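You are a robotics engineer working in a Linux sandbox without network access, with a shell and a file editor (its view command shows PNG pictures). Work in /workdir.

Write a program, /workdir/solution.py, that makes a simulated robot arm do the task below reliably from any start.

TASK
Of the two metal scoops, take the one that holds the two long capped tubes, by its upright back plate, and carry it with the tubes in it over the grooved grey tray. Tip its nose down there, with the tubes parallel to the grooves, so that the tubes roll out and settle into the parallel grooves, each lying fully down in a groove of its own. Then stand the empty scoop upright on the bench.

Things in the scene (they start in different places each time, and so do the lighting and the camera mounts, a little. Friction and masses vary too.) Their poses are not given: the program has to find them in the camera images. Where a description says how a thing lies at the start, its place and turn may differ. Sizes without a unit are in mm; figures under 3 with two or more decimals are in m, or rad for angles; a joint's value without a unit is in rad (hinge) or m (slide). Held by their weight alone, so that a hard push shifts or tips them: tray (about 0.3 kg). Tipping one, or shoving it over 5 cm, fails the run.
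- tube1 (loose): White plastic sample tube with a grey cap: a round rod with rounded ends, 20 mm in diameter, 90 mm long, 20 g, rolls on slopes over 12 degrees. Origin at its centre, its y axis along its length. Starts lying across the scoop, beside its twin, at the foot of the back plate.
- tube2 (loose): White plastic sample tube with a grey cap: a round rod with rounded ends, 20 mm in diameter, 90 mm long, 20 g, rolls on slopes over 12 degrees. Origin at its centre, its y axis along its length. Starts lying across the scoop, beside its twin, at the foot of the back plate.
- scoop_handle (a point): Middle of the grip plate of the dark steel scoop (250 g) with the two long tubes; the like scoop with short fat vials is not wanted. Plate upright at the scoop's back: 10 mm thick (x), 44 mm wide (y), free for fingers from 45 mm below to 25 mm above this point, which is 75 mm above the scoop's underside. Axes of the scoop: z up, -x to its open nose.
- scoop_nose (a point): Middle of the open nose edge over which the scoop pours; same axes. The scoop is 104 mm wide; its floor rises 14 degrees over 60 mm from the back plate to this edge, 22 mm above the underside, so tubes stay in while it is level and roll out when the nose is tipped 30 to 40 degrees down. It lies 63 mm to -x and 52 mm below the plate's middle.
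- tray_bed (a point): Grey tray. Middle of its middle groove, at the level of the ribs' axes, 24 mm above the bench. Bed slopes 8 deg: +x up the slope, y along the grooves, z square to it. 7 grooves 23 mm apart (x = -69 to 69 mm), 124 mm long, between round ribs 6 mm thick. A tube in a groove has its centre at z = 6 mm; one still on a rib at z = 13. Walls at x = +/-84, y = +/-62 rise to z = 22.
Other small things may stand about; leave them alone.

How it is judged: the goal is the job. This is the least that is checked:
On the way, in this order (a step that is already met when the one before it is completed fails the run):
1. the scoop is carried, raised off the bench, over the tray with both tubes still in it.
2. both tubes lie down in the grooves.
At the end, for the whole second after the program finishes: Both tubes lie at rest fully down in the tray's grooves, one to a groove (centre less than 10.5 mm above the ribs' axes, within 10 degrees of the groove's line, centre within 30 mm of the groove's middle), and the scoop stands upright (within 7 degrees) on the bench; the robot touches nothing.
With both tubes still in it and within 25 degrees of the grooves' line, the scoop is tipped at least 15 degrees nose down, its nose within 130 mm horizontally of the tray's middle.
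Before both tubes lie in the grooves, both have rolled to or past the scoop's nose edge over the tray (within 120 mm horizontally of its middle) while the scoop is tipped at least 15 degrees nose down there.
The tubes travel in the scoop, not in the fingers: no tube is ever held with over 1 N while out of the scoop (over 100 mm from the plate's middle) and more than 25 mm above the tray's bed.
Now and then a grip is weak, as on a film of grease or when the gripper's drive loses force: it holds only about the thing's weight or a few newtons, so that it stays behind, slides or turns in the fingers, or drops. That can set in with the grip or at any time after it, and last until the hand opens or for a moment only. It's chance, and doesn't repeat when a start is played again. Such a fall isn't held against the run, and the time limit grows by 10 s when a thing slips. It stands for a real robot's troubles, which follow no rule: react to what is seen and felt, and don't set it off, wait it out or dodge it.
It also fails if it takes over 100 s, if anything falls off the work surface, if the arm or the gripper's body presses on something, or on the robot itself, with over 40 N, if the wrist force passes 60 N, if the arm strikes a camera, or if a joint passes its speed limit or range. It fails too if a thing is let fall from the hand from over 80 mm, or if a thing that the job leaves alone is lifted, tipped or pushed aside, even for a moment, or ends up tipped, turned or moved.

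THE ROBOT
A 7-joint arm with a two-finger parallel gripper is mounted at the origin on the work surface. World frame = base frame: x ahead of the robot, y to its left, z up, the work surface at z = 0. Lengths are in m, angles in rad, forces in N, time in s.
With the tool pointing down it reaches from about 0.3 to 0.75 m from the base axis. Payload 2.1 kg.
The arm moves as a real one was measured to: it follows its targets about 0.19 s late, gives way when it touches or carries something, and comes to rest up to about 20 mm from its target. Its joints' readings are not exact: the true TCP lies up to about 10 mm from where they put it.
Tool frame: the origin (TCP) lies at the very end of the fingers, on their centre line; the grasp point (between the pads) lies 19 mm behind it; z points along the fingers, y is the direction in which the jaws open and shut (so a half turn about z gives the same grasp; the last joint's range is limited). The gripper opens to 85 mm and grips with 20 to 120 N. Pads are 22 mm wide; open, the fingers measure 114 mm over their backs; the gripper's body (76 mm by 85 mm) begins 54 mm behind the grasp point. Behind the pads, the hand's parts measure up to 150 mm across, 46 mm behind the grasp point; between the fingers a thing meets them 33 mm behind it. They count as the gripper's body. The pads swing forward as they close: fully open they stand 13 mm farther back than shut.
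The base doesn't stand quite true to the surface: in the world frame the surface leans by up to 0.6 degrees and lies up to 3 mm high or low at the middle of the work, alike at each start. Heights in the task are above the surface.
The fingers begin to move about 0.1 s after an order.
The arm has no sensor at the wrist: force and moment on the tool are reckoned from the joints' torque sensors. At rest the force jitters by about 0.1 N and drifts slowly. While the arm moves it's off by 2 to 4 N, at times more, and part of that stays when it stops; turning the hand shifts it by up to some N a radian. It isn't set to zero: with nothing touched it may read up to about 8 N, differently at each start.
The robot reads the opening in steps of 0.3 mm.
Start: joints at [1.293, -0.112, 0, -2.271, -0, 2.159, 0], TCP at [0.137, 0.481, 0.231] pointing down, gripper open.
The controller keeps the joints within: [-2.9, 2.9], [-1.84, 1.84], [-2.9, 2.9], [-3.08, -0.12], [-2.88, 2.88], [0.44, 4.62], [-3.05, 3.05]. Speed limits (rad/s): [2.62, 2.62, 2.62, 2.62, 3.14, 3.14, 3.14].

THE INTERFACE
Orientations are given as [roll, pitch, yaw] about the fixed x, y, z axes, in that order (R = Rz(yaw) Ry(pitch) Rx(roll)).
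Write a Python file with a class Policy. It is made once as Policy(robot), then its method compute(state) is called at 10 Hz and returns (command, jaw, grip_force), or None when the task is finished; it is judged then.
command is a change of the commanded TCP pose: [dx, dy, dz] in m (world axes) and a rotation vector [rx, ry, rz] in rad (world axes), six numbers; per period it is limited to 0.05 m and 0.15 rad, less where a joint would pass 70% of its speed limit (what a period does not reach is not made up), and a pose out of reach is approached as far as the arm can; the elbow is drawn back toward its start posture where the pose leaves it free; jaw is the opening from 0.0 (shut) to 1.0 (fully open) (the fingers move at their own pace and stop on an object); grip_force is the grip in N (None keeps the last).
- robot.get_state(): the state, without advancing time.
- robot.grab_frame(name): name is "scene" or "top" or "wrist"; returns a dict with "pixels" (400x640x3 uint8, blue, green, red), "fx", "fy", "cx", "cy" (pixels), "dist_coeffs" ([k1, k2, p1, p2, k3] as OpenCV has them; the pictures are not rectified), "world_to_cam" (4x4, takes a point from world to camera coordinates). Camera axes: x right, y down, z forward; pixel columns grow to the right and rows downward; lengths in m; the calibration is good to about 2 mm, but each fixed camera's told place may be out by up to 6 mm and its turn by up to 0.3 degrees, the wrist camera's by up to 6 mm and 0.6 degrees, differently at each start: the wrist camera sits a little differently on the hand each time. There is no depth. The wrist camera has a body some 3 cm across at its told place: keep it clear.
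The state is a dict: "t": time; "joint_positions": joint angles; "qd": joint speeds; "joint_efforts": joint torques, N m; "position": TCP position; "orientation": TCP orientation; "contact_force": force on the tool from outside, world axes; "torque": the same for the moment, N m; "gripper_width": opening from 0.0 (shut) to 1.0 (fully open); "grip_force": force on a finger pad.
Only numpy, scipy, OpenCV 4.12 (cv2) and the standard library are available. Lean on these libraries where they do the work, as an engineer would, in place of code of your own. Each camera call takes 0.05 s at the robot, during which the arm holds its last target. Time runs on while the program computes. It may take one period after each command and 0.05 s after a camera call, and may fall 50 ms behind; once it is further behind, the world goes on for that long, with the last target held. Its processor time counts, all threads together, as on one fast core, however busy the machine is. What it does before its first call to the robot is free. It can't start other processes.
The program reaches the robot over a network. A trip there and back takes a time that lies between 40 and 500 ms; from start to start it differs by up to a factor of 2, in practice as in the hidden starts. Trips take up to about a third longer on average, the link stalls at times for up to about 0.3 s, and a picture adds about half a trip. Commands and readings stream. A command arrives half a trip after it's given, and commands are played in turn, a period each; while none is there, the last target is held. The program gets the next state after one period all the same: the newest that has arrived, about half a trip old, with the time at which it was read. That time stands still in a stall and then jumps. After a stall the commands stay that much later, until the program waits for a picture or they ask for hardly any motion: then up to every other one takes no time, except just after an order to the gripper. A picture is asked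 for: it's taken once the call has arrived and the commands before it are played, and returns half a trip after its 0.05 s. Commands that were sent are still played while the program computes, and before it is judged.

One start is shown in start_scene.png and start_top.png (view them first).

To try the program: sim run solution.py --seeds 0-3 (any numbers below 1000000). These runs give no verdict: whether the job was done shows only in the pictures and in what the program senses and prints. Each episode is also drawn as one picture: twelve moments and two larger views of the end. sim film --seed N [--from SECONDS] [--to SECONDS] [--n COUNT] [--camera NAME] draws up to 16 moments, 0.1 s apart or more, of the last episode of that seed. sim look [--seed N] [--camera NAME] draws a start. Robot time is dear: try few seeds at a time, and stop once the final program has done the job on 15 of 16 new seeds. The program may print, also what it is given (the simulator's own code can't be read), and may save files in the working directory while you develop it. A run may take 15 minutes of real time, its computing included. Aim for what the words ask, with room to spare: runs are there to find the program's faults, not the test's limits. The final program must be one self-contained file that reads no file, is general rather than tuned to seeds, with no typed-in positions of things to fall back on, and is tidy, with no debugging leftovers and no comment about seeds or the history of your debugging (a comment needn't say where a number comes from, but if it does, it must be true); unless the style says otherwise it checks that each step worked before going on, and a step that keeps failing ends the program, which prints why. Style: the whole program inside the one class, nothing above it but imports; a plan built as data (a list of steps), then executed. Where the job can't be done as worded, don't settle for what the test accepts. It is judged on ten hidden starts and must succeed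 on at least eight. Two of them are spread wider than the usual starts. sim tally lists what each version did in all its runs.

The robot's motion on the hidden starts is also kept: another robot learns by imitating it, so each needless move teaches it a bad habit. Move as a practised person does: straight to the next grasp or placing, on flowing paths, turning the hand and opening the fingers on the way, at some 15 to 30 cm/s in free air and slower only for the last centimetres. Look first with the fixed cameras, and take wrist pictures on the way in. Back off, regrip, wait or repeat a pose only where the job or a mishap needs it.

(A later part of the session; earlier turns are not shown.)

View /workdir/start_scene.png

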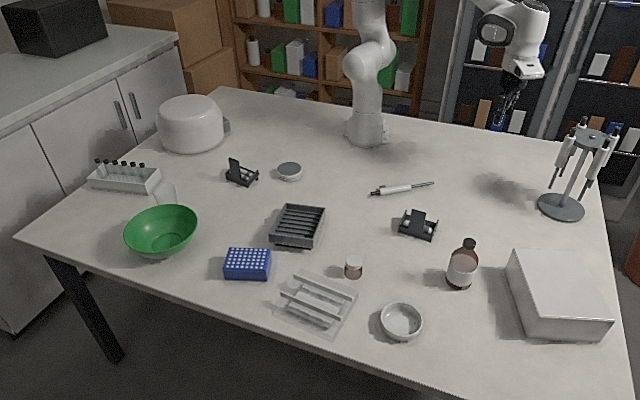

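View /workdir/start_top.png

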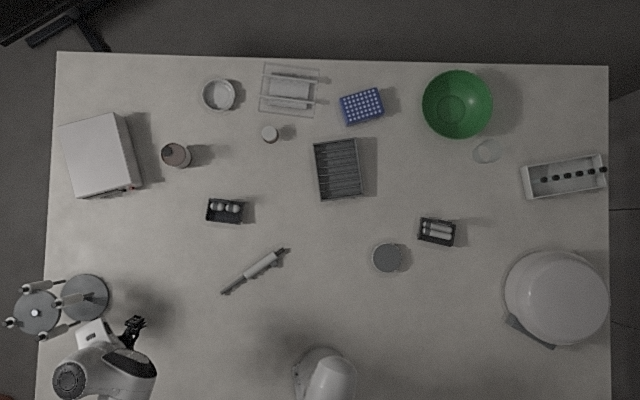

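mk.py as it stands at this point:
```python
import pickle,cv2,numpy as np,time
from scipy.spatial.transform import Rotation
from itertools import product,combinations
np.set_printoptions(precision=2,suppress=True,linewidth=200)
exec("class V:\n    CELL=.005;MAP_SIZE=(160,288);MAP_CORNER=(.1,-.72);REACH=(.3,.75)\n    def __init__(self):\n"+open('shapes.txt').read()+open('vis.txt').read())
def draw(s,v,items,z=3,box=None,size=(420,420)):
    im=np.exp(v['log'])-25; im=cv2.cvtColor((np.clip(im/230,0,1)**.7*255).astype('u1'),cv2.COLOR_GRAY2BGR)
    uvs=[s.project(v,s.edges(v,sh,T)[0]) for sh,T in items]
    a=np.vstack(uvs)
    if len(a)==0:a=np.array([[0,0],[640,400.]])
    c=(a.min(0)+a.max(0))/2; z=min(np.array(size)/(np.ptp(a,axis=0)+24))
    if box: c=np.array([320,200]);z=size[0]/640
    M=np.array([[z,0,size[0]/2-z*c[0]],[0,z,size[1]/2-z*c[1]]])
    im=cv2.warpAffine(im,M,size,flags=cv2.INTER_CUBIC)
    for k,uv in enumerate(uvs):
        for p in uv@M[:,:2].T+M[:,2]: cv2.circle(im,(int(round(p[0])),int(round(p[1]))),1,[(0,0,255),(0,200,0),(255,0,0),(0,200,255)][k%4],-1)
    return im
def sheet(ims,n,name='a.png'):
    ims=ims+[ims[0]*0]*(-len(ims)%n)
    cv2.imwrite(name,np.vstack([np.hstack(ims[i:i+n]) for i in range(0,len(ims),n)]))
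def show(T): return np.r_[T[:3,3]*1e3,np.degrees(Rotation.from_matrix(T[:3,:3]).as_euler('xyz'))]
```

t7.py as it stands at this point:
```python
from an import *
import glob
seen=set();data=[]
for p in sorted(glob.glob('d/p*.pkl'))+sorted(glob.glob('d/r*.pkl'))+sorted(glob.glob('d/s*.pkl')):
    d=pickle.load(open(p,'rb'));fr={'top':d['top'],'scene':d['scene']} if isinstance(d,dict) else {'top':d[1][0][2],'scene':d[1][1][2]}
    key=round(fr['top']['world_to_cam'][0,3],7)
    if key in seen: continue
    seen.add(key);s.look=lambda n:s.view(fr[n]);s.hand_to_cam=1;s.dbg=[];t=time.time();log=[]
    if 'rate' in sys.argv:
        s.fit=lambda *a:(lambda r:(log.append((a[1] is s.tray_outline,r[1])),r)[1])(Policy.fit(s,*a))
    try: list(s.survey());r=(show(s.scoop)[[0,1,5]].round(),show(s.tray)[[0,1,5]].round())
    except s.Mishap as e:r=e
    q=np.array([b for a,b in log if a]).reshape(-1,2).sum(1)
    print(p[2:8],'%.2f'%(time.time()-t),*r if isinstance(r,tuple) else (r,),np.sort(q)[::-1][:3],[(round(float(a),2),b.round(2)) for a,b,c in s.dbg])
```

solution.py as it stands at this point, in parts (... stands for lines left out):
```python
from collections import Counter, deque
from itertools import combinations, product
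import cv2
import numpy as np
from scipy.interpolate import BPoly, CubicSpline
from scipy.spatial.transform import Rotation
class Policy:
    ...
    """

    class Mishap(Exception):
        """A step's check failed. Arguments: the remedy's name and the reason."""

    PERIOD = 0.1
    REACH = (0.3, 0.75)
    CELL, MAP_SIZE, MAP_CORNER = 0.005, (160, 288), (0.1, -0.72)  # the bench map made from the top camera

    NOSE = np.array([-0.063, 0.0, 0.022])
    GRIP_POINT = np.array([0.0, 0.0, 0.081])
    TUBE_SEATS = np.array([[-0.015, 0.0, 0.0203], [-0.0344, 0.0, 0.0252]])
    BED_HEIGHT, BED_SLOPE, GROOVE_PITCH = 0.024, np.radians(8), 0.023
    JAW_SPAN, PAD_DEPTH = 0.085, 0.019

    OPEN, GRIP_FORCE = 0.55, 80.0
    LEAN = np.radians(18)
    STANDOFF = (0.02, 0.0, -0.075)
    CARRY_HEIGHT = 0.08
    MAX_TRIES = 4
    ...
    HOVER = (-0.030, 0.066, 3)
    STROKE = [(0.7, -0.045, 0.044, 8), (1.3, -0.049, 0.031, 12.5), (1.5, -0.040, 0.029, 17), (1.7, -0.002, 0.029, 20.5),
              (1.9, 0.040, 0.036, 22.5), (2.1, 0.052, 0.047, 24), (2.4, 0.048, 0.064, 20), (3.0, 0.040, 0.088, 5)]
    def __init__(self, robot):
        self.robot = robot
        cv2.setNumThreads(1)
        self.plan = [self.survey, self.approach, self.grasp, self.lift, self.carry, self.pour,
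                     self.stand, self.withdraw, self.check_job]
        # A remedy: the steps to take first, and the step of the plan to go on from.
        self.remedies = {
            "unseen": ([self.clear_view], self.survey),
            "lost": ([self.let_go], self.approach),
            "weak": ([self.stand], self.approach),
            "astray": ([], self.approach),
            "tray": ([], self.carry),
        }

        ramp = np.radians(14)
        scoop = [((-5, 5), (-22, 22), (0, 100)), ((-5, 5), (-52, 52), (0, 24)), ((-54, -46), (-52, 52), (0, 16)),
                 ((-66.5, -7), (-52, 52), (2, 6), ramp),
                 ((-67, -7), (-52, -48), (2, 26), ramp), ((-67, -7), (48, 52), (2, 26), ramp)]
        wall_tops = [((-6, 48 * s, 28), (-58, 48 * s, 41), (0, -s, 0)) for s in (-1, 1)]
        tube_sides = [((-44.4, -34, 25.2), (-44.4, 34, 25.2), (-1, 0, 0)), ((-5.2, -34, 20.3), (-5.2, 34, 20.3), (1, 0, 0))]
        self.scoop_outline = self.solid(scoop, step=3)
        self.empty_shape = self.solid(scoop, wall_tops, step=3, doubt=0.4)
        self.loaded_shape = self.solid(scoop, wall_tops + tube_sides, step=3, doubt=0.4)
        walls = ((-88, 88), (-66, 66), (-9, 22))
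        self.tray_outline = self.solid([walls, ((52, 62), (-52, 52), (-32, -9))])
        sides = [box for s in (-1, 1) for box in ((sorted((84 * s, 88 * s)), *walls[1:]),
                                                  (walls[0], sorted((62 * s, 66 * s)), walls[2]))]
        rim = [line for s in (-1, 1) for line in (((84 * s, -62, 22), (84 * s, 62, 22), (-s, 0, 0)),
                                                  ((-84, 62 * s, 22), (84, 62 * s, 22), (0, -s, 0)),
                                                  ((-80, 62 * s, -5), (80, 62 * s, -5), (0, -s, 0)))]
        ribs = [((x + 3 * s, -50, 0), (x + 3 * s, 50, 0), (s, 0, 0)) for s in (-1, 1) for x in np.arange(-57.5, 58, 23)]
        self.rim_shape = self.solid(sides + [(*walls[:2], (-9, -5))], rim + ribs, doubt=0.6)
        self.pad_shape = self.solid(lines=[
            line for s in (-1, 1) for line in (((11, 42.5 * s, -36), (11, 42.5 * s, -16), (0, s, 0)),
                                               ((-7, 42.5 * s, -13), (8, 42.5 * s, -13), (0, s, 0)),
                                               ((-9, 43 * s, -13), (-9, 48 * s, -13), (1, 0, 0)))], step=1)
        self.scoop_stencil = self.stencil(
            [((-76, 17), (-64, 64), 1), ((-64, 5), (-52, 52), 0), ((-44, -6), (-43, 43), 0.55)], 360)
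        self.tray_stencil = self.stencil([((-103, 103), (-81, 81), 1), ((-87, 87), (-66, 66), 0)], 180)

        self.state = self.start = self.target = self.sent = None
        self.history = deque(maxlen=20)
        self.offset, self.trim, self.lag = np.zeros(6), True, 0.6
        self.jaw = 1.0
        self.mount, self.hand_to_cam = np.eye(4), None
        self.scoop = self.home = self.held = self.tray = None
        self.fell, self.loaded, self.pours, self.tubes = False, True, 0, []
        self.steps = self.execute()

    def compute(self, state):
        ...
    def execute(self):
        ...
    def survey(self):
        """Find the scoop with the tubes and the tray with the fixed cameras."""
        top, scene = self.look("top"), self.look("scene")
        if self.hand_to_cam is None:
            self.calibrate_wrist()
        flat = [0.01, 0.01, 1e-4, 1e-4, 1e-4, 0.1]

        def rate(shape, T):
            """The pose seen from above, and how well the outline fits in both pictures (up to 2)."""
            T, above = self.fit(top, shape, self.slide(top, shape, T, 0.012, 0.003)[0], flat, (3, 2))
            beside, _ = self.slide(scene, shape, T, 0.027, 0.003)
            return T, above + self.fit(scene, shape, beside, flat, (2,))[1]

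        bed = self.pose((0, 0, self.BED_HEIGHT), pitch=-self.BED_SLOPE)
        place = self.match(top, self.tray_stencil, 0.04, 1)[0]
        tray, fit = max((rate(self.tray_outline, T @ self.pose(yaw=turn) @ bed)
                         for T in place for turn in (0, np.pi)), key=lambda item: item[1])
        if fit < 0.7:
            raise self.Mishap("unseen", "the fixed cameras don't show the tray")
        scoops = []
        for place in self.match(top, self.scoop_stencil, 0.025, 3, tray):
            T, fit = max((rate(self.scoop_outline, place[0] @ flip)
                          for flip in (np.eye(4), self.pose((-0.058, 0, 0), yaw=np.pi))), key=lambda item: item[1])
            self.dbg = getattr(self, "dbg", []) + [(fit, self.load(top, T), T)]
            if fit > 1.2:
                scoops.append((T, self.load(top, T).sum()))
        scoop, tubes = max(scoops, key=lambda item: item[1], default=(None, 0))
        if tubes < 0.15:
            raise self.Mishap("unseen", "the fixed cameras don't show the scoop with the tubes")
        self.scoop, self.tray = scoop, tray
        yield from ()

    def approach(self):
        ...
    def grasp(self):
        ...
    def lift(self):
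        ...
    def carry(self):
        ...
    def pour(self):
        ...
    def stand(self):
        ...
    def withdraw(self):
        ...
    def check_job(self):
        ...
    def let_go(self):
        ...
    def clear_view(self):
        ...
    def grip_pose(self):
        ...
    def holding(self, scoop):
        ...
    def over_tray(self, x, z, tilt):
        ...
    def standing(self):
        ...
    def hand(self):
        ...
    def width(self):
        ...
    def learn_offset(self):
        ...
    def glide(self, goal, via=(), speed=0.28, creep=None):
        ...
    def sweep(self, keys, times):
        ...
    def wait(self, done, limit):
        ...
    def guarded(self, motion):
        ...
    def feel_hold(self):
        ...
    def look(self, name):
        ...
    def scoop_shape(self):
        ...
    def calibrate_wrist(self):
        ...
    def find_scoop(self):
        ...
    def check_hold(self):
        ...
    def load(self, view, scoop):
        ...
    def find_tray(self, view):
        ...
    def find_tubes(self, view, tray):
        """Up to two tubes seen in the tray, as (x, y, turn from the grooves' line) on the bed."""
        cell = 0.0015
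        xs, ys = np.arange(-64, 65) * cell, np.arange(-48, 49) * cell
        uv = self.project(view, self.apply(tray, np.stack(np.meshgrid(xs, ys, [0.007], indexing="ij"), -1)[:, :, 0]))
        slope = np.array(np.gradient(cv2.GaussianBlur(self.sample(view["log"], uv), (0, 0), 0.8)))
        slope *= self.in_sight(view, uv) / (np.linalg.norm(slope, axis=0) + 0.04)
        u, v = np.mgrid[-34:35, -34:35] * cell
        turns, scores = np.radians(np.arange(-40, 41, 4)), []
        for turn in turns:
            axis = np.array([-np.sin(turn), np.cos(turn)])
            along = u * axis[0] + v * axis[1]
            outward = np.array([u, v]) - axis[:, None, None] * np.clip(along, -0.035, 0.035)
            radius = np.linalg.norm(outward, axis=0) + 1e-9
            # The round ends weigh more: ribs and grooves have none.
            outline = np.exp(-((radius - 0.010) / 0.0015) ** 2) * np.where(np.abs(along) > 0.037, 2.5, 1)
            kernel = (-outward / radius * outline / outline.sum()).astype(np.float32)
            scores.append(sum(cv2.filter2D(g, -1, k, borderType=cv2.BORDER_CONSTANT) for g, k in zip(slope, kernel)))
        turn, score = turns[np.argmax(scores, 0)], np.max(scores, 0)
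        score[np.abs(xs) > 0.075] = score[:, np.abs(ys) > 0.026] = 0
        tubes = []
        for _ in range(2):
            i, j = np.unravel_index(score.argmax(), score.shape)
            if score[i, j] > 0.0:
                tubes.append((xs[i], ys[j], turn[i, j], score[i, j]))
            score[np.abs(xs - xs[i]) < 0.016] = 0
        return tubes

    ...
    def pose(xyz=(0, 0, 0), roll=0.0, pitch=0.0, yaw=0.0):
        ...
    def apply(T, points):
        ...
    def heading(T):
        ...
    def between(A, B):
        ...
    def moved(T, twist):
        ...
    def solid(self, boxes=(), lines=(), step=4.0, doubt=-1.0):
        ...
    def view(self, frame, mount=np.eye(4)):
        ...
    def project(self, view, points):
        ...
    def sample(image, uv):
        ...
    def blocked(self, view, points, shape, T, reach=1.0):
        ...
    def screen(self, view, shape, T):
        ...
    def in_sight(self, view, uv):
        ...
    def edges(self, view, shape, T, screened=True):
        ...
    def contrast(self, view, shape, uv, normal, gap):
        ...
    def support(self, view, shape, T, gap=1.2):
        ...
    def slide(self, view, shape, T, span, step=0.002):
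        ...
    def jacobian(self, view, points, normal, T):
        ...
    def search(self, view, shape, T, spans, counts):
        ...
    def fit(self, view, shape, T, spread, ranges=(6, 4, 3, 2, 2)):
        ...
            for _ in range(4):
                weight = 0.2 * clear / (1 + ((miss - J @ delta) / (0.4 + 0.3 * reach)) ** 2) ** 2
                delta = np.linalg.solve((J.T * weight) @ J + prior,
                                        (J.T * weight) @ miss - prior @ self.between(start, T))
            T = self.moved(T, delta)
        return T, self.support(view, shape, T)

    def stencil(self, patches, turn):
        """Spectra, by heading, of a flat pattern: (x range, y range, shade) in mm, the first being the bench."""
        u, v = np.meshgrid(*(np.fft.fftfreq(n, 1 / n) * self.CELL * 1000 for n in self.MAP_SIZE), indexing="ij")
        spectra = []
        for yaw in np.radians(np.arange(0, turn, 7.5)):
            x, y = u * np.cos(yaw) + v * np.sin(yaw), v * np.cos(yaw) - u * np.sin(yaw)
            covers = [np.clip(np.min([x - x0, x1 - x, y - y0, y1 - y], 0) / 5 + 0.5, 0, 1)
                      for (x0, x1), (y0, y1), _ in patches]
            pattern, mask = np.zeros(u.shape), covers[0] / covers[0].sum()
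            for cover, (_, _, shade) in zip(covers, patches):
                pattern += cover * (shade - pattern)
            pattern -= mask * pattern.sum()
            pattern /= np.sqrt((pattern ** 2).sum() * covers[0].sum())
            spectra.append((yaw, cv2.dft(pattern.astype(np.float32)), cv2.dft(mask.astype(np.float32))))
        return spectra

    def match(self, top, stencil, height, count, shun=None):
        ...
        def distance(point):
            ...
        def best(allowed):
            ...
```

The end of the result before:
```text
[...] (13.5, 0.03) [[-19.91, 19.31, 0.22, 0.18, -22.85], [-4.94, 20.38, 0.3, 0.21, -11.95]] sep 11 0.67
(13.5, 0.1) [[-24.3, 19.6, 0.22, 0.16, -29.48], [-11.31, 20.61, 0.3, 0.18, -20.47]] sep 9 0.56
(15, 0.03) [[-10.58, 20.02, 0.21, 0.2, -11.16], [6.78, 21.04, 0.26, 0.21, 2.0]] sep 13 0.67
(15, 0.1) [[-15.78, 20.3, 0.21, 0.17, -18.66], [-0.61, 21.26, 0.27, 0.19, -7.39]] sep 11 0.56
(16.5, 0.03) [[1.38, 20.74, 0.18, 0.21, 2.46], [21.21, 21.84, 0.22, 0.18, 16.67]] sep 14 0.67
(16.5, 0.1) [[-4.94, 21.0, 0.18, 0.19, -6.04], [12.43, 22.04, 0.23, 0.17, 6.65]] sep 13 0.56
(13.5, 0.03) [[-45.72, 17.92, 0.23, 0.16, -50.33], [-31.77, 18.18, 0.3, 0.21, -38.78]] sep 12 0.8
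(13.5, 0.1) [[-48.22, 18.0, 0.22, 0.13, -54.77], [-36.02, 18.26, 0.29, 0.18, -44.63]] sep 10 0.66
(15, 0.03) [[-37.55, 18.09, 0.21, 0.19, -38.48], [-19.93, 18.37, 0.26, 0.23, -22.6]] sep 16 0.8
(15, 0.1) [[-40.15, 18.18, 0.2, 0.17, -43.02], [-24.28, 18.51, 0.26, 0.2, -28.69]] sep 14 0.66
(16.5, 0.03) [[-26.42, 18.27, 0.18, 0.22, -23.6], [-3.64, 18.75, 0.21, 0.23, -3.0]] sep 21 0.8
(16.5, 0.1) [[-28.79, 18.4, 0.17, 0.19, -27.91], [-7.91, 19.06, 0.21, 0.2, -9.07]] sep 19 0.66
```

```bash
cd /workdir; python3 - <<'E'
s=open('vis.txt').read()
a=s.index('    def stencil(')
s=s[:a]+'''    def slopes(self, image):
        """The image's gradient, flattened so that a strong edge counts little more than a clear one."""
        slope = np.array(np.gradient(cv2.GaussianBlur(image, (0, 0), 0.8)))
        return slope / (np.linalg.norm(slope, axis=0) + 0.04)

    def stencil(self, length, width):
        """For each heading, the spectra of the edges of a dark rectangle on the bench map."""
        u, v = np.meshgrid(*(np.fft.fftfreq(n, 1 / n) * self.CELL for n in self.MAP_SIZE), indexing="ij")
        spectra = []
        for yaw in np.radians(np.arange(0, 180, 6)):
            x, y = u * np.cos(yaw) + v * np.sin(yaw), v * np.cos(yaw) - u * np.sin(yaw)
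            shade = np.clip(np.maximum(np.abs(x) - length / 2, np.abs(y) - width / 2) / self.CELL, -0.5, 0.5)
            slope = np.array([np.roll(shade, -1, axis) - np.roll(shade, 1, axis) for axis in (0, 1)], np.float32)
            spectra.append((yaw, [cv2.dft(s) for s in slope / np.linalg.norm(slope, axis=0).sum()]))
        return spectra

    def match(self, top, stencil, height, count, shun=None):
        """The best few poses of a dark rectangle on the bench within reach, away from the pose shun."""
        xs, ys = (start + self.CELL * np.arange(n) for start, n in zip(self.MAP_CORNER, self.MAP_SIZE))
        grid = np.stack(np.meshgrid(xs, ys, [height], indexing="ij"), -1)[:, :, 0]
        plan = [cv2.dft(s) for s in self.slopes(self.sample(top["log"], self.project(top, grid)))]
        scores = np.array([cv2.idft(sum(cv2.mulSpectrums(a, b, 0, conjB=True) for a, b in zip(plan, edges)),
                                    flags=cv2.DFT_SCALE) for _, edges in stencil])
        yaws = np.array([yaw for yaw, _ in stencil])

        def distance(point):
            return np.linalg.norm(grid[..., :2] - point[:2], axis=-1)

        radius = distance(np.zeros(2))
        scores[:, (radius < self.REACH[0]) | (radius > self.REACH[1])] = -1
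        if shun is not None:
            scores[:, distance(shun[:3, 3]) < 0.1] = -1
        poses = []
        for _ in range(count):
            k, i, j = np.unravel_index(scores.argmax(), scores.shape)
            poses.append(self.pose((xs[i], ys[j], 0), yaw=yaws[k]))
            self.dbg2.append(round(float(scores.max()),2))
            scores[(np.abs(np.sin(yaws - yaws[k])) < 0.7)[:, None, None] & (distance(grid[i, j]) < 0.05)] = -1
        return poses
'''
open('vis.txt','w').write(s)
s=open('shapes.txt').read();a=s.index('        self.scoop_stencil')
s=s[:a]+"        self.scoop_stencil, self.tray_stencil = self.stencil(0.07, 0.104), self.stencil(0.174, 0.132)\n\n"
open('shapes.txt','w').write(s)
s=open('body.txt').read()
a=s.index('        def rate(');b=s.index('        self.scoop, self.tray = scoop, tray')
s=s[:a]+'''        def either_way(shape, place, origin, least):
            """The shape both ways round: (pose seen from above, how well the outline fits in both pictures)."""
            for turn in (0, np.pi):
                T, above = self.fit(top, shape, place @ self.pose(yaw=turn) @ origin, flat, (3, 2))
                if above < least:
                    return
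                beside, _ = self.slide(scene, shape, T, 0.027, 0.003)
                yield T, above + self.fit(scene, shape, beside, flat, (2,))[1]

        bed = self.pose((0, 0, self.BED_HEIGHT), pitch=-self.BED_SLOPE)
        places = self.match(top, self.tray_stencil, 0.046, 2)
        scoops = [(T, self.load(top, T)[1]) for place in self.match(top, self.scoop_stencil, 0.025, 5, places[0])
                  for T, fit in either_way(self.scoop_outline, place, self.pose((0.03, 0, 0)), 0.55) if fit > 1.55]
        scoop, tube = max(scoops, key=lambda item: item[1], default=(None, 0))
        self.dbg = [round(float(b),2) for a,b in scoops]
        if tube < self.TUBE_RIDGE:
            raise self.Mishap("unseen", "the fixed cameras don't show the scoop with the tubes")
        # Shadows blur which end of the tray is the high one: in doubt, take the way round that needs least turning.
        trays = [option for place in places for option in either_way(self.tray_outline, place, bed, 0.15)]
        tray, fit = max(trays, key=lambda item: item[1] + 0.15 * item[0][:3, 0] @ scoop[:3, 0], default=(None, 0))
        if fit < 0.7:
            raise self.Mishap("unseen", "the fixed cameras don't show the tray")
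'''+s[b:]
s=s.replace('''        slope = np.array(np.gradient(cv2.GaussianBlur(self.sample(view["log"], uv), (0, 0), 0.8)))
        slope *= self.in_sight(view, uv) / (np.linalg.norm(slope, axis=0) + 0.04)
''','''        slope = self.slopes(self.sample(view["log"], uv)) * self.in_sight(view, uv)
''')
open('body.txt','w').write(s)
s=open('head.txt').read().replace("0.005, (160, 288), (0.1, -0.72)","0.004, (192, 360), (0.12, -0.72)").replace("    BED_HEIGHT,","    TUBE_RIDGE = 0.12\n    BED_HEIGHT,");open('head.txt','w').write(s)
s=open('t7.py').read().replace("s.dbg=[];","s.dbg=[];s.dbg2=[];").replace("[(round(float(a),2),b.round(2)) for a,b,c in s.dbg]","s.dbg,s.dbg2,np.array([b for a,b in log if not a])").replace("q=np.array([b for a,b in log if a]).reshape(-1,2).sum(1)","q=np.array([b for a,b in log if a])").replace("np.sort(q)[::-1][:3]","q")
open('t7.py','w').write(s)
E
cat head.txt shapes.txt body.txt vis.txt > solution.py;python3 t7.py rate | sed 's/array//g; s/, dtype=float32//g'
```

```text
p0.pkl 0.54 [ 566. -305.   14.] [455.  81. -16.] [0.52 0.46 0.48 0.61 0.55 0.44 0.51 0.21] [0.34, -0.88] [0.54, 0.52, 0.75, 0.74, 0.48, 0.46, 0.46] [0.95 0.98 0.9  0.57 0.91 0.54 0.93 0.89 0.29 0.5  0.45]
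p1.pkl 0.53 [ 422. -303.   -0.] [587.  21.  16.] [0.68 0.91 0.7  0.63 0.72 0.59 0.65 0.54] [0.34, -0.29] [0.67, 0.56, 0.78, 0.68, 0.52, 0.49, 0.46] [0.95 0.99 0.88 0.54 0.94 0.96 0.83 0.63 0.28 0.49 0.4 ]
p2.pkl 0.54 [ 506. -306.  -16.] [500.  81. -13.] [0.54 0.5  0.63 0.76 0.63 0.48 0.59 0.3 ] [-0.89, 0.33] [0.68, 0.53, 0.78, 0.73, 0.49, 0.47, 0.45] [0.86 0.53 0.94 0.95 0.72 0.48 0.96 0.99 0.34 0.44 0.51]
p3.pkl 0.58 [ 582. -255.  -16.] [505. -11.   3.] [0.54 0.59 0.52 0.45 0.49 0.42 0.53 0.31] [-0.72, -0.15, 0.32] [0.55, 0.5, 0.79, 0.69, 0.51, 0.49, 0.43] [0.93 0.95 0.91 0.72 0.72 0.48 0.97 0.99 0.45 0.63 0.31 0.61 0.22 0.42]
p4.pkl 0.57 [ 529. -243.  -24.] [515.  88. -15.] [0.59 0.54 0.64 0.68 0.68 0.38 0.58 0.26] [-0.52, -0.11, 0.33] [0.57, 0.51, 0.78, 0.72, 0.5, 0.5, 0.44] [0.93 0.94 0.88 0.68 0.72 0.4  0.9  0.96 0.61 0.24 0.52 0.47 0.35]
p5.pkl 0.54 [526. 307.  11.] [610.  38.  -5.] [0.63 0.48 0.58 0.73 0.47 0.39 0.46 0.29] [-0.26, 0.03, 0.3] [0.62, 0.48, 0.77, 0.69, 0.46, 0.43, 0.42] [0.89 0.94 0.79 0.77 0.93 0.92 0.73 0.73 0.36 0.4  0.5 ]
p6.pkl 0.49 [474. 217. -23.] [583.  70.  -6.] [0.56 0.47 0.54 0.82 0.54 0.41 0.52 0.35] [-0.58, 0.4] [0.64, 0.53, 0.8, 0.77, 0.52, 0.52, 0.47] [0.92 0.5  0.94 1.   0.88 0.59 0.91 1.   0.53 0.41 0.5 ]
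p7.pkl 0.53 [ 513. -333.   -3.] [633. -17.  -9.] [0.62 0.5  0.59 0.63 0.49 0.38 0.49 0.3 ] [0.33, -0.77] [0.63, 0.53, 0.77, 0.75, 0.48, 0.48, 0.47] [0.95 0.99 0.89 0.46 0.84 0.54 0.89 0.93 0.4  0.35 0.48]
r00922 0.40 ('unseen', "the fixed cameras don't show the scoop with the tubes") [] [-0.66] [0.54, 0.51, 0.69, 0.56, 0.5, 0.49, 0.45] [0.79 0.57 0.96 0.94 0.52 0.25 0.24 0.35]
r02636 0.48 [ 647. -216.  -18.] [589. 132.  -8.] [0.61 0.5  0.66 0.86 0.5  0.43 0.48 0.3 ] [0.27, -0.2] [0.63, 0.5, 0.62, 0.51, 0.49, 0.47, 0.42] [0.78 0.48 0.94 0.99 0.2  0.46 0.65 0.92 0.53 0.31]
r07460 0.51 [ 586. -290.  -11.] [516.  51. -11.] [0.54 0.41 0.53 0.86 0.49 0.38 0.43 0.38] [0.35, -0.5] [0.59, 0.52, 0.7, 0.69, 0.47, 0.45, 0.45] [0.74 0.5  0.95 0.98 0.77 0.59 0.82 0.99 0.44 0.29 0.49]
r15088 0.55 [564. 315. -35.] [530. -77. -16.] [0.7  0.55 0.76 0.73 0.68 0.43 0.66 0.29] [-0.43, 0.31] [0.67, 0.51, 0.77, 0.73, 0.51, 0.5, 0.45] [0.92 0.99 0.86 0.59 0.81 0.48 0.86 0.99 0.51 0.36 0.46]
r32049 0.50 [466. 416.  11.] [605.  24.  13.] [0.44 0.72 0.51 0.49 0.45 0.4  0.47 0.38] [-0.71, 0.41] [0.58, 0.52, 0.71, 0.5, 0.48, 0.48, 0.46] [0.79 0.5  0.96 0.91 0.48 0.28 0.68 0.94 0.53 0.19]
r70222 0.59 [ 475. -199.   39.] [475.  19.  -5.] [0.49 0.39 0.51 0.31 0.43 0.41 0.38 0.81] [0.33, -0.26, -0.44] [0.52, 0.49, 0.81, 0.52, 0.51, 0.5, 0.48] [0.96 0.95 0.88 0.8  0.67 0.97 0.5  0.63 0.51 0.59 0.4  0.5  0.34]
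r70640 0.57 [473. 211. -13.] [451.  25. -15.] [0.6  0.45 0.6  0.91 0.46 0.54 0.4  0.37] [-0.15, -0.16, 0.41] [0.6, 0.47, 0.76, 0.69, 0.48, 0.48, 0.42] [0.94 0.96 0.86 0.79 0.78 0.57 0.81 0.99 0.57 0.56 0.52 0.41 0.39]
r78380 0.51 [ 602. -158.   24.] [593.  27. -13.] [0.32 0.51 0.41 0.59 0.47 0.35 0.47 0.25] [0.35, -0.24, -0.41] [0.5, 0.49, 0.73, 0.73, 0.47, 0.45, 0.45] [0.91 0.95 0.9  0.7  0.79 0.64 0.7  0.91 0.31 0.55 0.45]
r90260 0.49 [583. 186.  -8.] [452.  12.  12.] [0.52 0.69 0.58 0.46 0.61 0.4  0.58 0.49] [0.32, -0.68] [0.57, 0.51, 0.78, 0.76, 0.51, 0.48, 0.47] [0.89 0.47 0.95 0.94 0.79 0.47 0.95 0.98 0.45 0.55 0.46]
```

```bash
cd /workdir; cat > probe3.py <<'E'
import pickle
class Policy:
    def __init__(s, robot): s.r=robot
    def compute(s, st):
        out={n:s.r.grab_frame(n) for n in ('top','scene')}
        pickle.dump(out,open('d/s%05d.pkl'%(int(abs(out['top']['world_to_cam'][0,3])*1e9)%100000),'wb'))
E
sim run probe3.py --seeds 100-127 | tail -1
python3 - <<'E'
s=open('vis.txt').read()
a=s.index('    def match(')
s=s[:a]+'''    def match(self, top, scene, stencil, height, count, shun=None):
        """The best few poses of a dark rectangle on the bench within reach, away from the pose shun."""
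        xs, ys = (start + self.CELL * np.arange(n) for start, n in zip(self.MAP_CORNER, self.MAP_SIZE))
        grid = np.stack(np.meshgrid(xs, ys, [height], indexing="ij"), -1)[:, :, 0]
        maps = [self.sample(view["log"], self.project(view, grid)) for view in (top, scene)]
        dark = np.min([cv2.blur(np.clip(np.median(m) - m, 0, 0.7), (15, 15)) for m in maps], 0)
        plan = [cv2.dft(s) for s in self.slopes(maps[0])]
        scores = np.array([cv2.idft(sum(cv2.mulSpectrums(a, b, 0, conjB=True) for a, b in zip(plan, edges)),
                                    flags=cv2.DFT_SCALE) for _, edges in stencil])
        scores += np.minimum(dark, 0.25)
'''+s[s.index("        yaws = np.array([yaw for yaw, _ in stencil])"):]
open('vis.txt','w').write(s)
s=open('body.txt').read().replace("self.match(top, ","self.match(top, scene, ").replace("0.025, 5, places","0.025, 6, places")
s=s.replace('''                if above < least:
                    return
                beside, _ = self.slide(scene, shape, T, 0.027, 0.003)
                yield T, above + self.fit(scene, shape, beside, flat, (2,))[1]''','''                if above > least:
                    beside, _ = self.slide(scene, shape, T, 0.027, 0.003)
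                    yield T, above + self.fit(scene, shape, beside, flat, (2,))[1]''').replace("0.55) if fit > 1.55","0.5) if fit > 1.45")
s=s.replace("scoops = [(T, self.load(top, T)[1]) for","scoops = [(T, self.load(top, T)[1], fit) for").replace("scoop, tube = max(scoops, key=lambda item: item[1], default=(None, 0))","scoop, tube, _ = max(scoops, key=lambda item: item[1] + 0.5 * item[2], default=(None, 0, 0))").replace("[round(float(b),2) for a,b in scoops]","[(round(float(b),2),round(float(c),2)) for a,b,c in scoops]")
s=s.replace("        if fit < 0.7:","        self.dbg3=np.sort([float(f) for T,f in trays])[::-1][:3]\n        if fit < 0.7:")
open('body.txt','w').write(s)
s=open('t7.py').read()
s=s[:s.index("    q=np.array(")]+'''    print(p[2:8],'%.2f'%(time.time()-t),*r if isinstance(r,tuple) else (r,),s.dbg3,s.dbg,s.dbg2)
    ims.append(draw(s,s.view(fr['top']),[(s.scoop_outline,s.scoop),(s.tray_outline,s.tray)],box=1,size=(640,400))[80:300,130:520])
sheet(ims,5)
'''
open('t7.py','w').write(s.replace("seen=set()","ims=[];seen=set()"))
E
cat head.txt shapes.txt body.txt vis.txt > solution.py;python3 t7.py
```

View /workdir/a.png

```text
28 run
p0.pkl 0.74 [ 566. -305.   14.] [455.  81. -16.] [1.09 0.98 0.98] [(0.34, 1.93), (-0.25, 1.47), (-0.88, 1.81)] [0.79, 0.77, 1.0, 0.99, 0.71, 0.71, 0.71, 0.69]
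p1.pkl 0.68 [ 422. -303.   -0.] [587.  21.  16.] [1.59 1.33 1.3 ] [(0.34, 1.94), (-0.29, 1.91), (-0.24, 1.46)] [0.92, 0.81, 1.03, 0.93, 0.77, 0.71, 0.7, 0.7]
p2.pkl 0.72 [ 506. -306.  -16.] [500.  81. -13.] [1.39 1.11 1.04] [(-0.89, 1.89), (0.33, 1.95)] [0.93, 0.78, 1.03, 0.98, 0.72, 0.7, 0.7, 0.69]
p3.pkl 0.70 [ 582. -255.  -16.] [505. -11.   3.] [1.13 0.97 0.91] [(-0.72, 1.88), (-0.15, 1.64), (0.32, 1.96)] [0.8, 0.75, 1.04, 0.94, 0.74, 0.68, 0.67, 0.65]
p4.pkl 0.72 [ 529. -243.  -24.] [515.  88. -15.] [1.31 1.13 1.06] [(-0.52, 1.87), (-0.11, 1.57), (0.33, 1.86)] [0.82, 0.76, 1.03, 0.97, 0.75, 0.69, 0.66, 0.66]
p5.pkl 0.73 [526. 307.  11.] [610.  38.  -5.] [1.31 1.1  0.86] [(-0.26, 1.83), (0.03, 1.56), (0.3, 1.84), (-0.14, 1.46)] [0.87, 0.73, 1.02, 0.9, 0.68, 0.67, 0.65, 0.64]
p6.pkl 0.80 [474. 217. -23.] [583.  70.  -6.] [1.36 1.03 0.95] [(-0.58, 1.94), (-0.22, 1.48), (0.4, 1.91), (0.02, 1.56)] [0.89, 0.78, 1.05, 1.02, 0.77, 0.77, 0.72, 0.68]
p7.pkl 0.68 [ 513. -333.   -3.] [633. -17.  -9.] [1.22 1.12 0.87] [(0.33, 1.94), (-0.77, 1.82)] [0.88, 0.78, 1.02, 1.0, 0.73, 0.72, 0.68, 0.67]
r00922 0.60 ('unseen', "the fixed cameras don't show the scoop with the tubes") [1.22 1.12 0.87] [(-0.66, 1.9)] [0.79, 0.76, 0.94, 0.81, 0.75, 0.7, 0.69, 0.68]
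r02636 0.67 [ 647. -216.  -18.] [589. 132.  -8.] [1.52 1.11 0.93] [(0.27, 1.93), (-0.2, 1.56)] [0.88, 0.75, 0.87, 0.76, 0.74, 0.72, 0.66, 0.65]
r07460 0.71 [ 586. -290.  -11.] [516.  51. -11.] [1.39 0.95 0.87] [(0.35, 1.94), (-0.5, 1.81)] [0.84, 0.77, 0.95, 0.94, 0.72, 0.7, 0.69, 0.69]
r15088 0.74 [564. 315. -35.] [530. -77. -16.] [1.48 1.25 1.1 ] [(-0.43, 1.91), (-0.05, 1.46), (0.31, 1.85)] [0.92, 0.76, 1.02, 0.98, 0.76, 0.7, 0.69, 0.68]
r32049 0.72 [466. 416.  11.] [605.  24.  13.] [1.16 1.   0.85] [(-0.71, 1.87), (0.41, 1.62)] [0.83, 0.77, 0.96, 0.75, 0.73, 0.73, 0.67, 0.66]
r70222 0.76 [ 475. -199.   39.] [475.  19.  -5.] [1.2  0.88 0.84] [(0.33, 1.9), (-0.26, 1.68), (-0.44, 1.64)] [0.77, 0.74, 1.06, 0.77, 0.76, 0.75, 0.72, 0.72]
r70640 0.73 [473. 211. -13.] [451.  25. -15.] [1.52 1.05 0.99] [(-0.15, 1.91), (-0.16, 1.65), (0.41, 1.79)] [0.85, 0.72, 1.01, 0.94, 0.73, 0.73, 0.67, 0.66]
r78380 0.71 [ 602. -158.   24.] [593.  27. -13.] [1.   0.83 0.82] [(0.35, 1.86), (-0.24, 1.6), (-0.41, 1.6)] [0.75, 0.74, 0.98, 0.98, 0.7, 0.7, 0.69, 0.66]
r90260 0.68 [583. 186.  -8.] [452.  12.  12.] [1.21 1.06 1.04] [(0.32, 1.9), (-0.68, 1.93)] [0.82, 0.76, 1.03, 1.01, 0.73, 0.72, 0.66, 0.64]
s00857 0.74 [611. 324. -11.] [565. 105.  -6.] [1.43 1.1  1.02] [(-0.47, 1.94), (-0.04, 1.5), (0.32, 1.77)] [0.91, 0.8, 1.05, 0.95, 0.77, 0.76, 0.73, 0.71]
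s02095 0.70 [591. 344. -15.] [561.  12.   6.] [1.28 1.03 0.94] [(0.32, 1.86), (-0.62, 1.97)] [0.85, 0.78, 1.01, 1.0, 0.75, 0.69, 0.66, 0.65]
s07366 0.74 [ 474. -220.   -7.] [586. -41.  -0.] [1.45 1.29 0.92] [(-0.24, 1.46), (0.33, 1.93), (-0.51, 1.83), (0.03, 1.62)] [0.92, 0.84, 1.05, 1.02, 0.73, 0.73, 0.66, 0.65]
s18681 0.68 [ 504. -397.   -2.] [439. -29.  -7.] [1.4  1.09 0.97] [(0.33, 1.93), (-0.41, 1.87), (0.02, 1.54)] [0.85, 0.77, 1.0, 0.98, 0.72, 0.65, 0.65, 0.64]
s19412 0.71 [493. 280.   0.] [628. -30. -12.] [1.27 1.15 1.  ] [(-0.63, 1.93), (0.0, 1.46), (0.34, 1.88), (-0.24, 1.51)] [0.87, 0.76, 1.05, 1.01, 0.74, 0.68, 0.67, 0.65]
s21030 0.70 [594. 302.   4.] [518. -64. -16.] [1.38 1.07 0.9 ] [(-0.38, 1.91), (0.29, 1.72)] [0.84, 0.71, 0.93, 0.82, 0.68, 0.65, 0.64, 0.64]
s26566 0.60 ('unseen', "the fixed cameras don't show the scoop with the tubes") [1.38 1.07 0.9 ] [(-0.49, 1.95), (-0.29, 1.48)] [0.83, 0.79, 1.04, 0.77, 0.75, 0.73, 0.71, 0.7]
s28071 0.62 [581. 367. -18.] [583.   3. -10.] [1.46 1.14 0.89] [(-0.23, 1.91), (0.3, 1.71)] [0.81, 0.75, 0.94, 0.85, 0.69, 0.66, 0.64, 0.63]
s30154 0.69 [522. 322. -10.] [ 601. -162.    7.] [1.33 1.02 0.92] [(-0.41, 1.88), (0.44, 1.74)] [0.89, 0.72, 0.96, 0.92, 0.71, 0.7, 0.7, 0.69]
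s39452 0.73 [588. 206.   7.] [ 592. -132.   12.] [1.39 1.12 0.79] [(-0.48, 1.89), (0.34, 1.92), (-0.26, 1.5)] [0.93, 0.69, 1.02, 0.97, 0.74, 0.7, 0.69, 0.68]
s40939 0.67 [418. 361.  13.] [443.  63.  14.] [1.47 1.2  0.88] [(-0.27, 1.9), (0.37, 1.8)] [0.84, 0.71, 0.94, 0.91, 0.74, 0.73, 0.68, 0.68]
s42555 0.79 [ 427. -298.   14.] [436. -89.   7.] [1.49 1.36 0.9 ] [(0.36, 1.91), (-0.83, 1.92)] [0.96, 0.68, 1.01, 0.99, 0.73, 0.71, 0.69, 0.68]
s53134 0.73 [553. 311.  -6.] [500. -31. -17.] [1.29 1.08 0.96] [(-0.54, 1.89), (-0.11, 1.46), (-0.2, 1.54), (0.33, 1.88)] [0.9, 0.74, 1.04, 1.0, 0.71, 0.7, 0.7, 0.67]
s54038 0.62 [ 606. -351.   19.] [538.  41.  -8.] [1.32 1.13 1.12] [(0.34, 1.91), (-0.33, 1.79)] [0.85, 0.78, 1.02, 0.88, 0.72, 0.71, 0.68, 0.68]
s58071 0.70 [605. 332.   3.] [544. -23.  -0.] [1.39 1.01 0.93] [(-0.67, 1.96), (-0.06, 1.49), (0.28, 1.91), (-0.16, 1.48)] [0.9, 0.81, 1.05, 0.96, 0.73, 0.67, 0.66, 0.65]
s58706 0.75 [ 460. -324.  -18.] [ 486. -103.   -5.] [1.23 1.03 1.02] [(-0.77, 1.79), (0.34, 1.92)] [0.87, 0.75, 1.03, 1.01, 0.7, 0.69, 0.67, 0.65]
s60835 0.71 [ 568. -425.   -4.] [502.  27.   3.] [1.21 1.12 1.01] [(0.28, 1.92), (-0.35, 1.77)] [0.84, 0.73, 0.95, 0.9, 0.77, 0.71, 0.7, 0.66]
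s64826 0.68 [ 597. -288.  -14.] [635. -67. -12.] [1.15 0.95 0.88] [(-0.22, 1.89), (0.33, 1.96)] [0.82, 0.77, 0.96, 0.92, 0.7, 0.69, 0.67, 0.65]
s72949 0.71 [ 571. -346.  -15.] [494. 136.  15.] [1.29 1.1  0.87] [(0.25, 1.85), (-0.19, 1.68)] [0.83, 0.69, 0.83, 0.77, 0.74, 0.69, 0.64, 0.64]
s75361 0.71 [ 493. -391.  -37.] [465. -69.   3.] [1.49 1.21 0.93] [(0.33, 1.86), (-0.26, 1.81)] [0.91, 0.67, 0.91, 0.87, 0.71, 0.7, 0.66, 0.66]
s75984 0.63 [ 393. -271.   25.] [552.  39. -11.] [1.34 1.04 1.04] [(0.33, 1.8), (-0.23, 1.6)] [0.77, 0.77, 0.92, 0.7, 0.68, 0.66, 0.65, 0.65]
s82249 0.63 [ 492. -421.   -3.] [615.  23.   3.] [1.33 1.19 0.92] [(0.32, 1.96), (-0.62, 1.85), (0.01, 1.67)] [0.83, 0.8, 1.03, 0.99, 0.74, 0.69, 0.68, 0.65]
s82583 0.65 [433. 372.  36.] [477.  36.  18.] [1.26 1.08 0.85] [(0.31, 1.89), (-0.74, 1.93)] [0.84, 0.76, 0.99, 0.98, 0.7, 0.69, 0.68, 0.65]
s91531 0.68 [ 463. -437.  -24.] [502.  -9.  11.] [1.43 1.19 0.94] [(0.31, 1.89), (-0.19, 1.76)] [0.95, 0.78, 0.95, 0.93, 0.75, 0.67, 0.66, 0.65]
s92280 0.75 [473. 249.  22.] [ 539. -143.    5.] [1.53 1.21 1.05] [(-0.55, 1.89), (0.34, 1.87), (-0.24, 1.47)] [0.93, 0.7, 1.03, 1.01, 0.77, 0.73, 0.71, 0.7]
s94137 0.74 [554. 272. -28.] [540. -52. -13.] [1.35 1.13 1.  ] [(-0.56, 1.91), (-0.05, 1.65), (0.39, 1.94), (-0.01, 1.57)] [0.92, 0.69, 1.05, 1.01, 0.73, 0.72, 0.67, 0.67]
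s98010 0.55 ('unseen', "the fixed cameras don't show the scoop with the tubes") [1.35 1.13 1.  ] [(-0.48, 1.96)] [0.88, 0.72, 1.0, 0.75, 0.67, 0.67, 0.66, 0.65]
s99696 0.68 [ 484. -330.    5.] [439.  -5.  -5.] [1.48 1.06 1.03] [(0.36, 1.93), (-0.2, 1.83), (-0.04, 1.51)] [0.92, 0.78, 1.04, 0.93, 0.71, 0.69, 0.69, 0.67]
```

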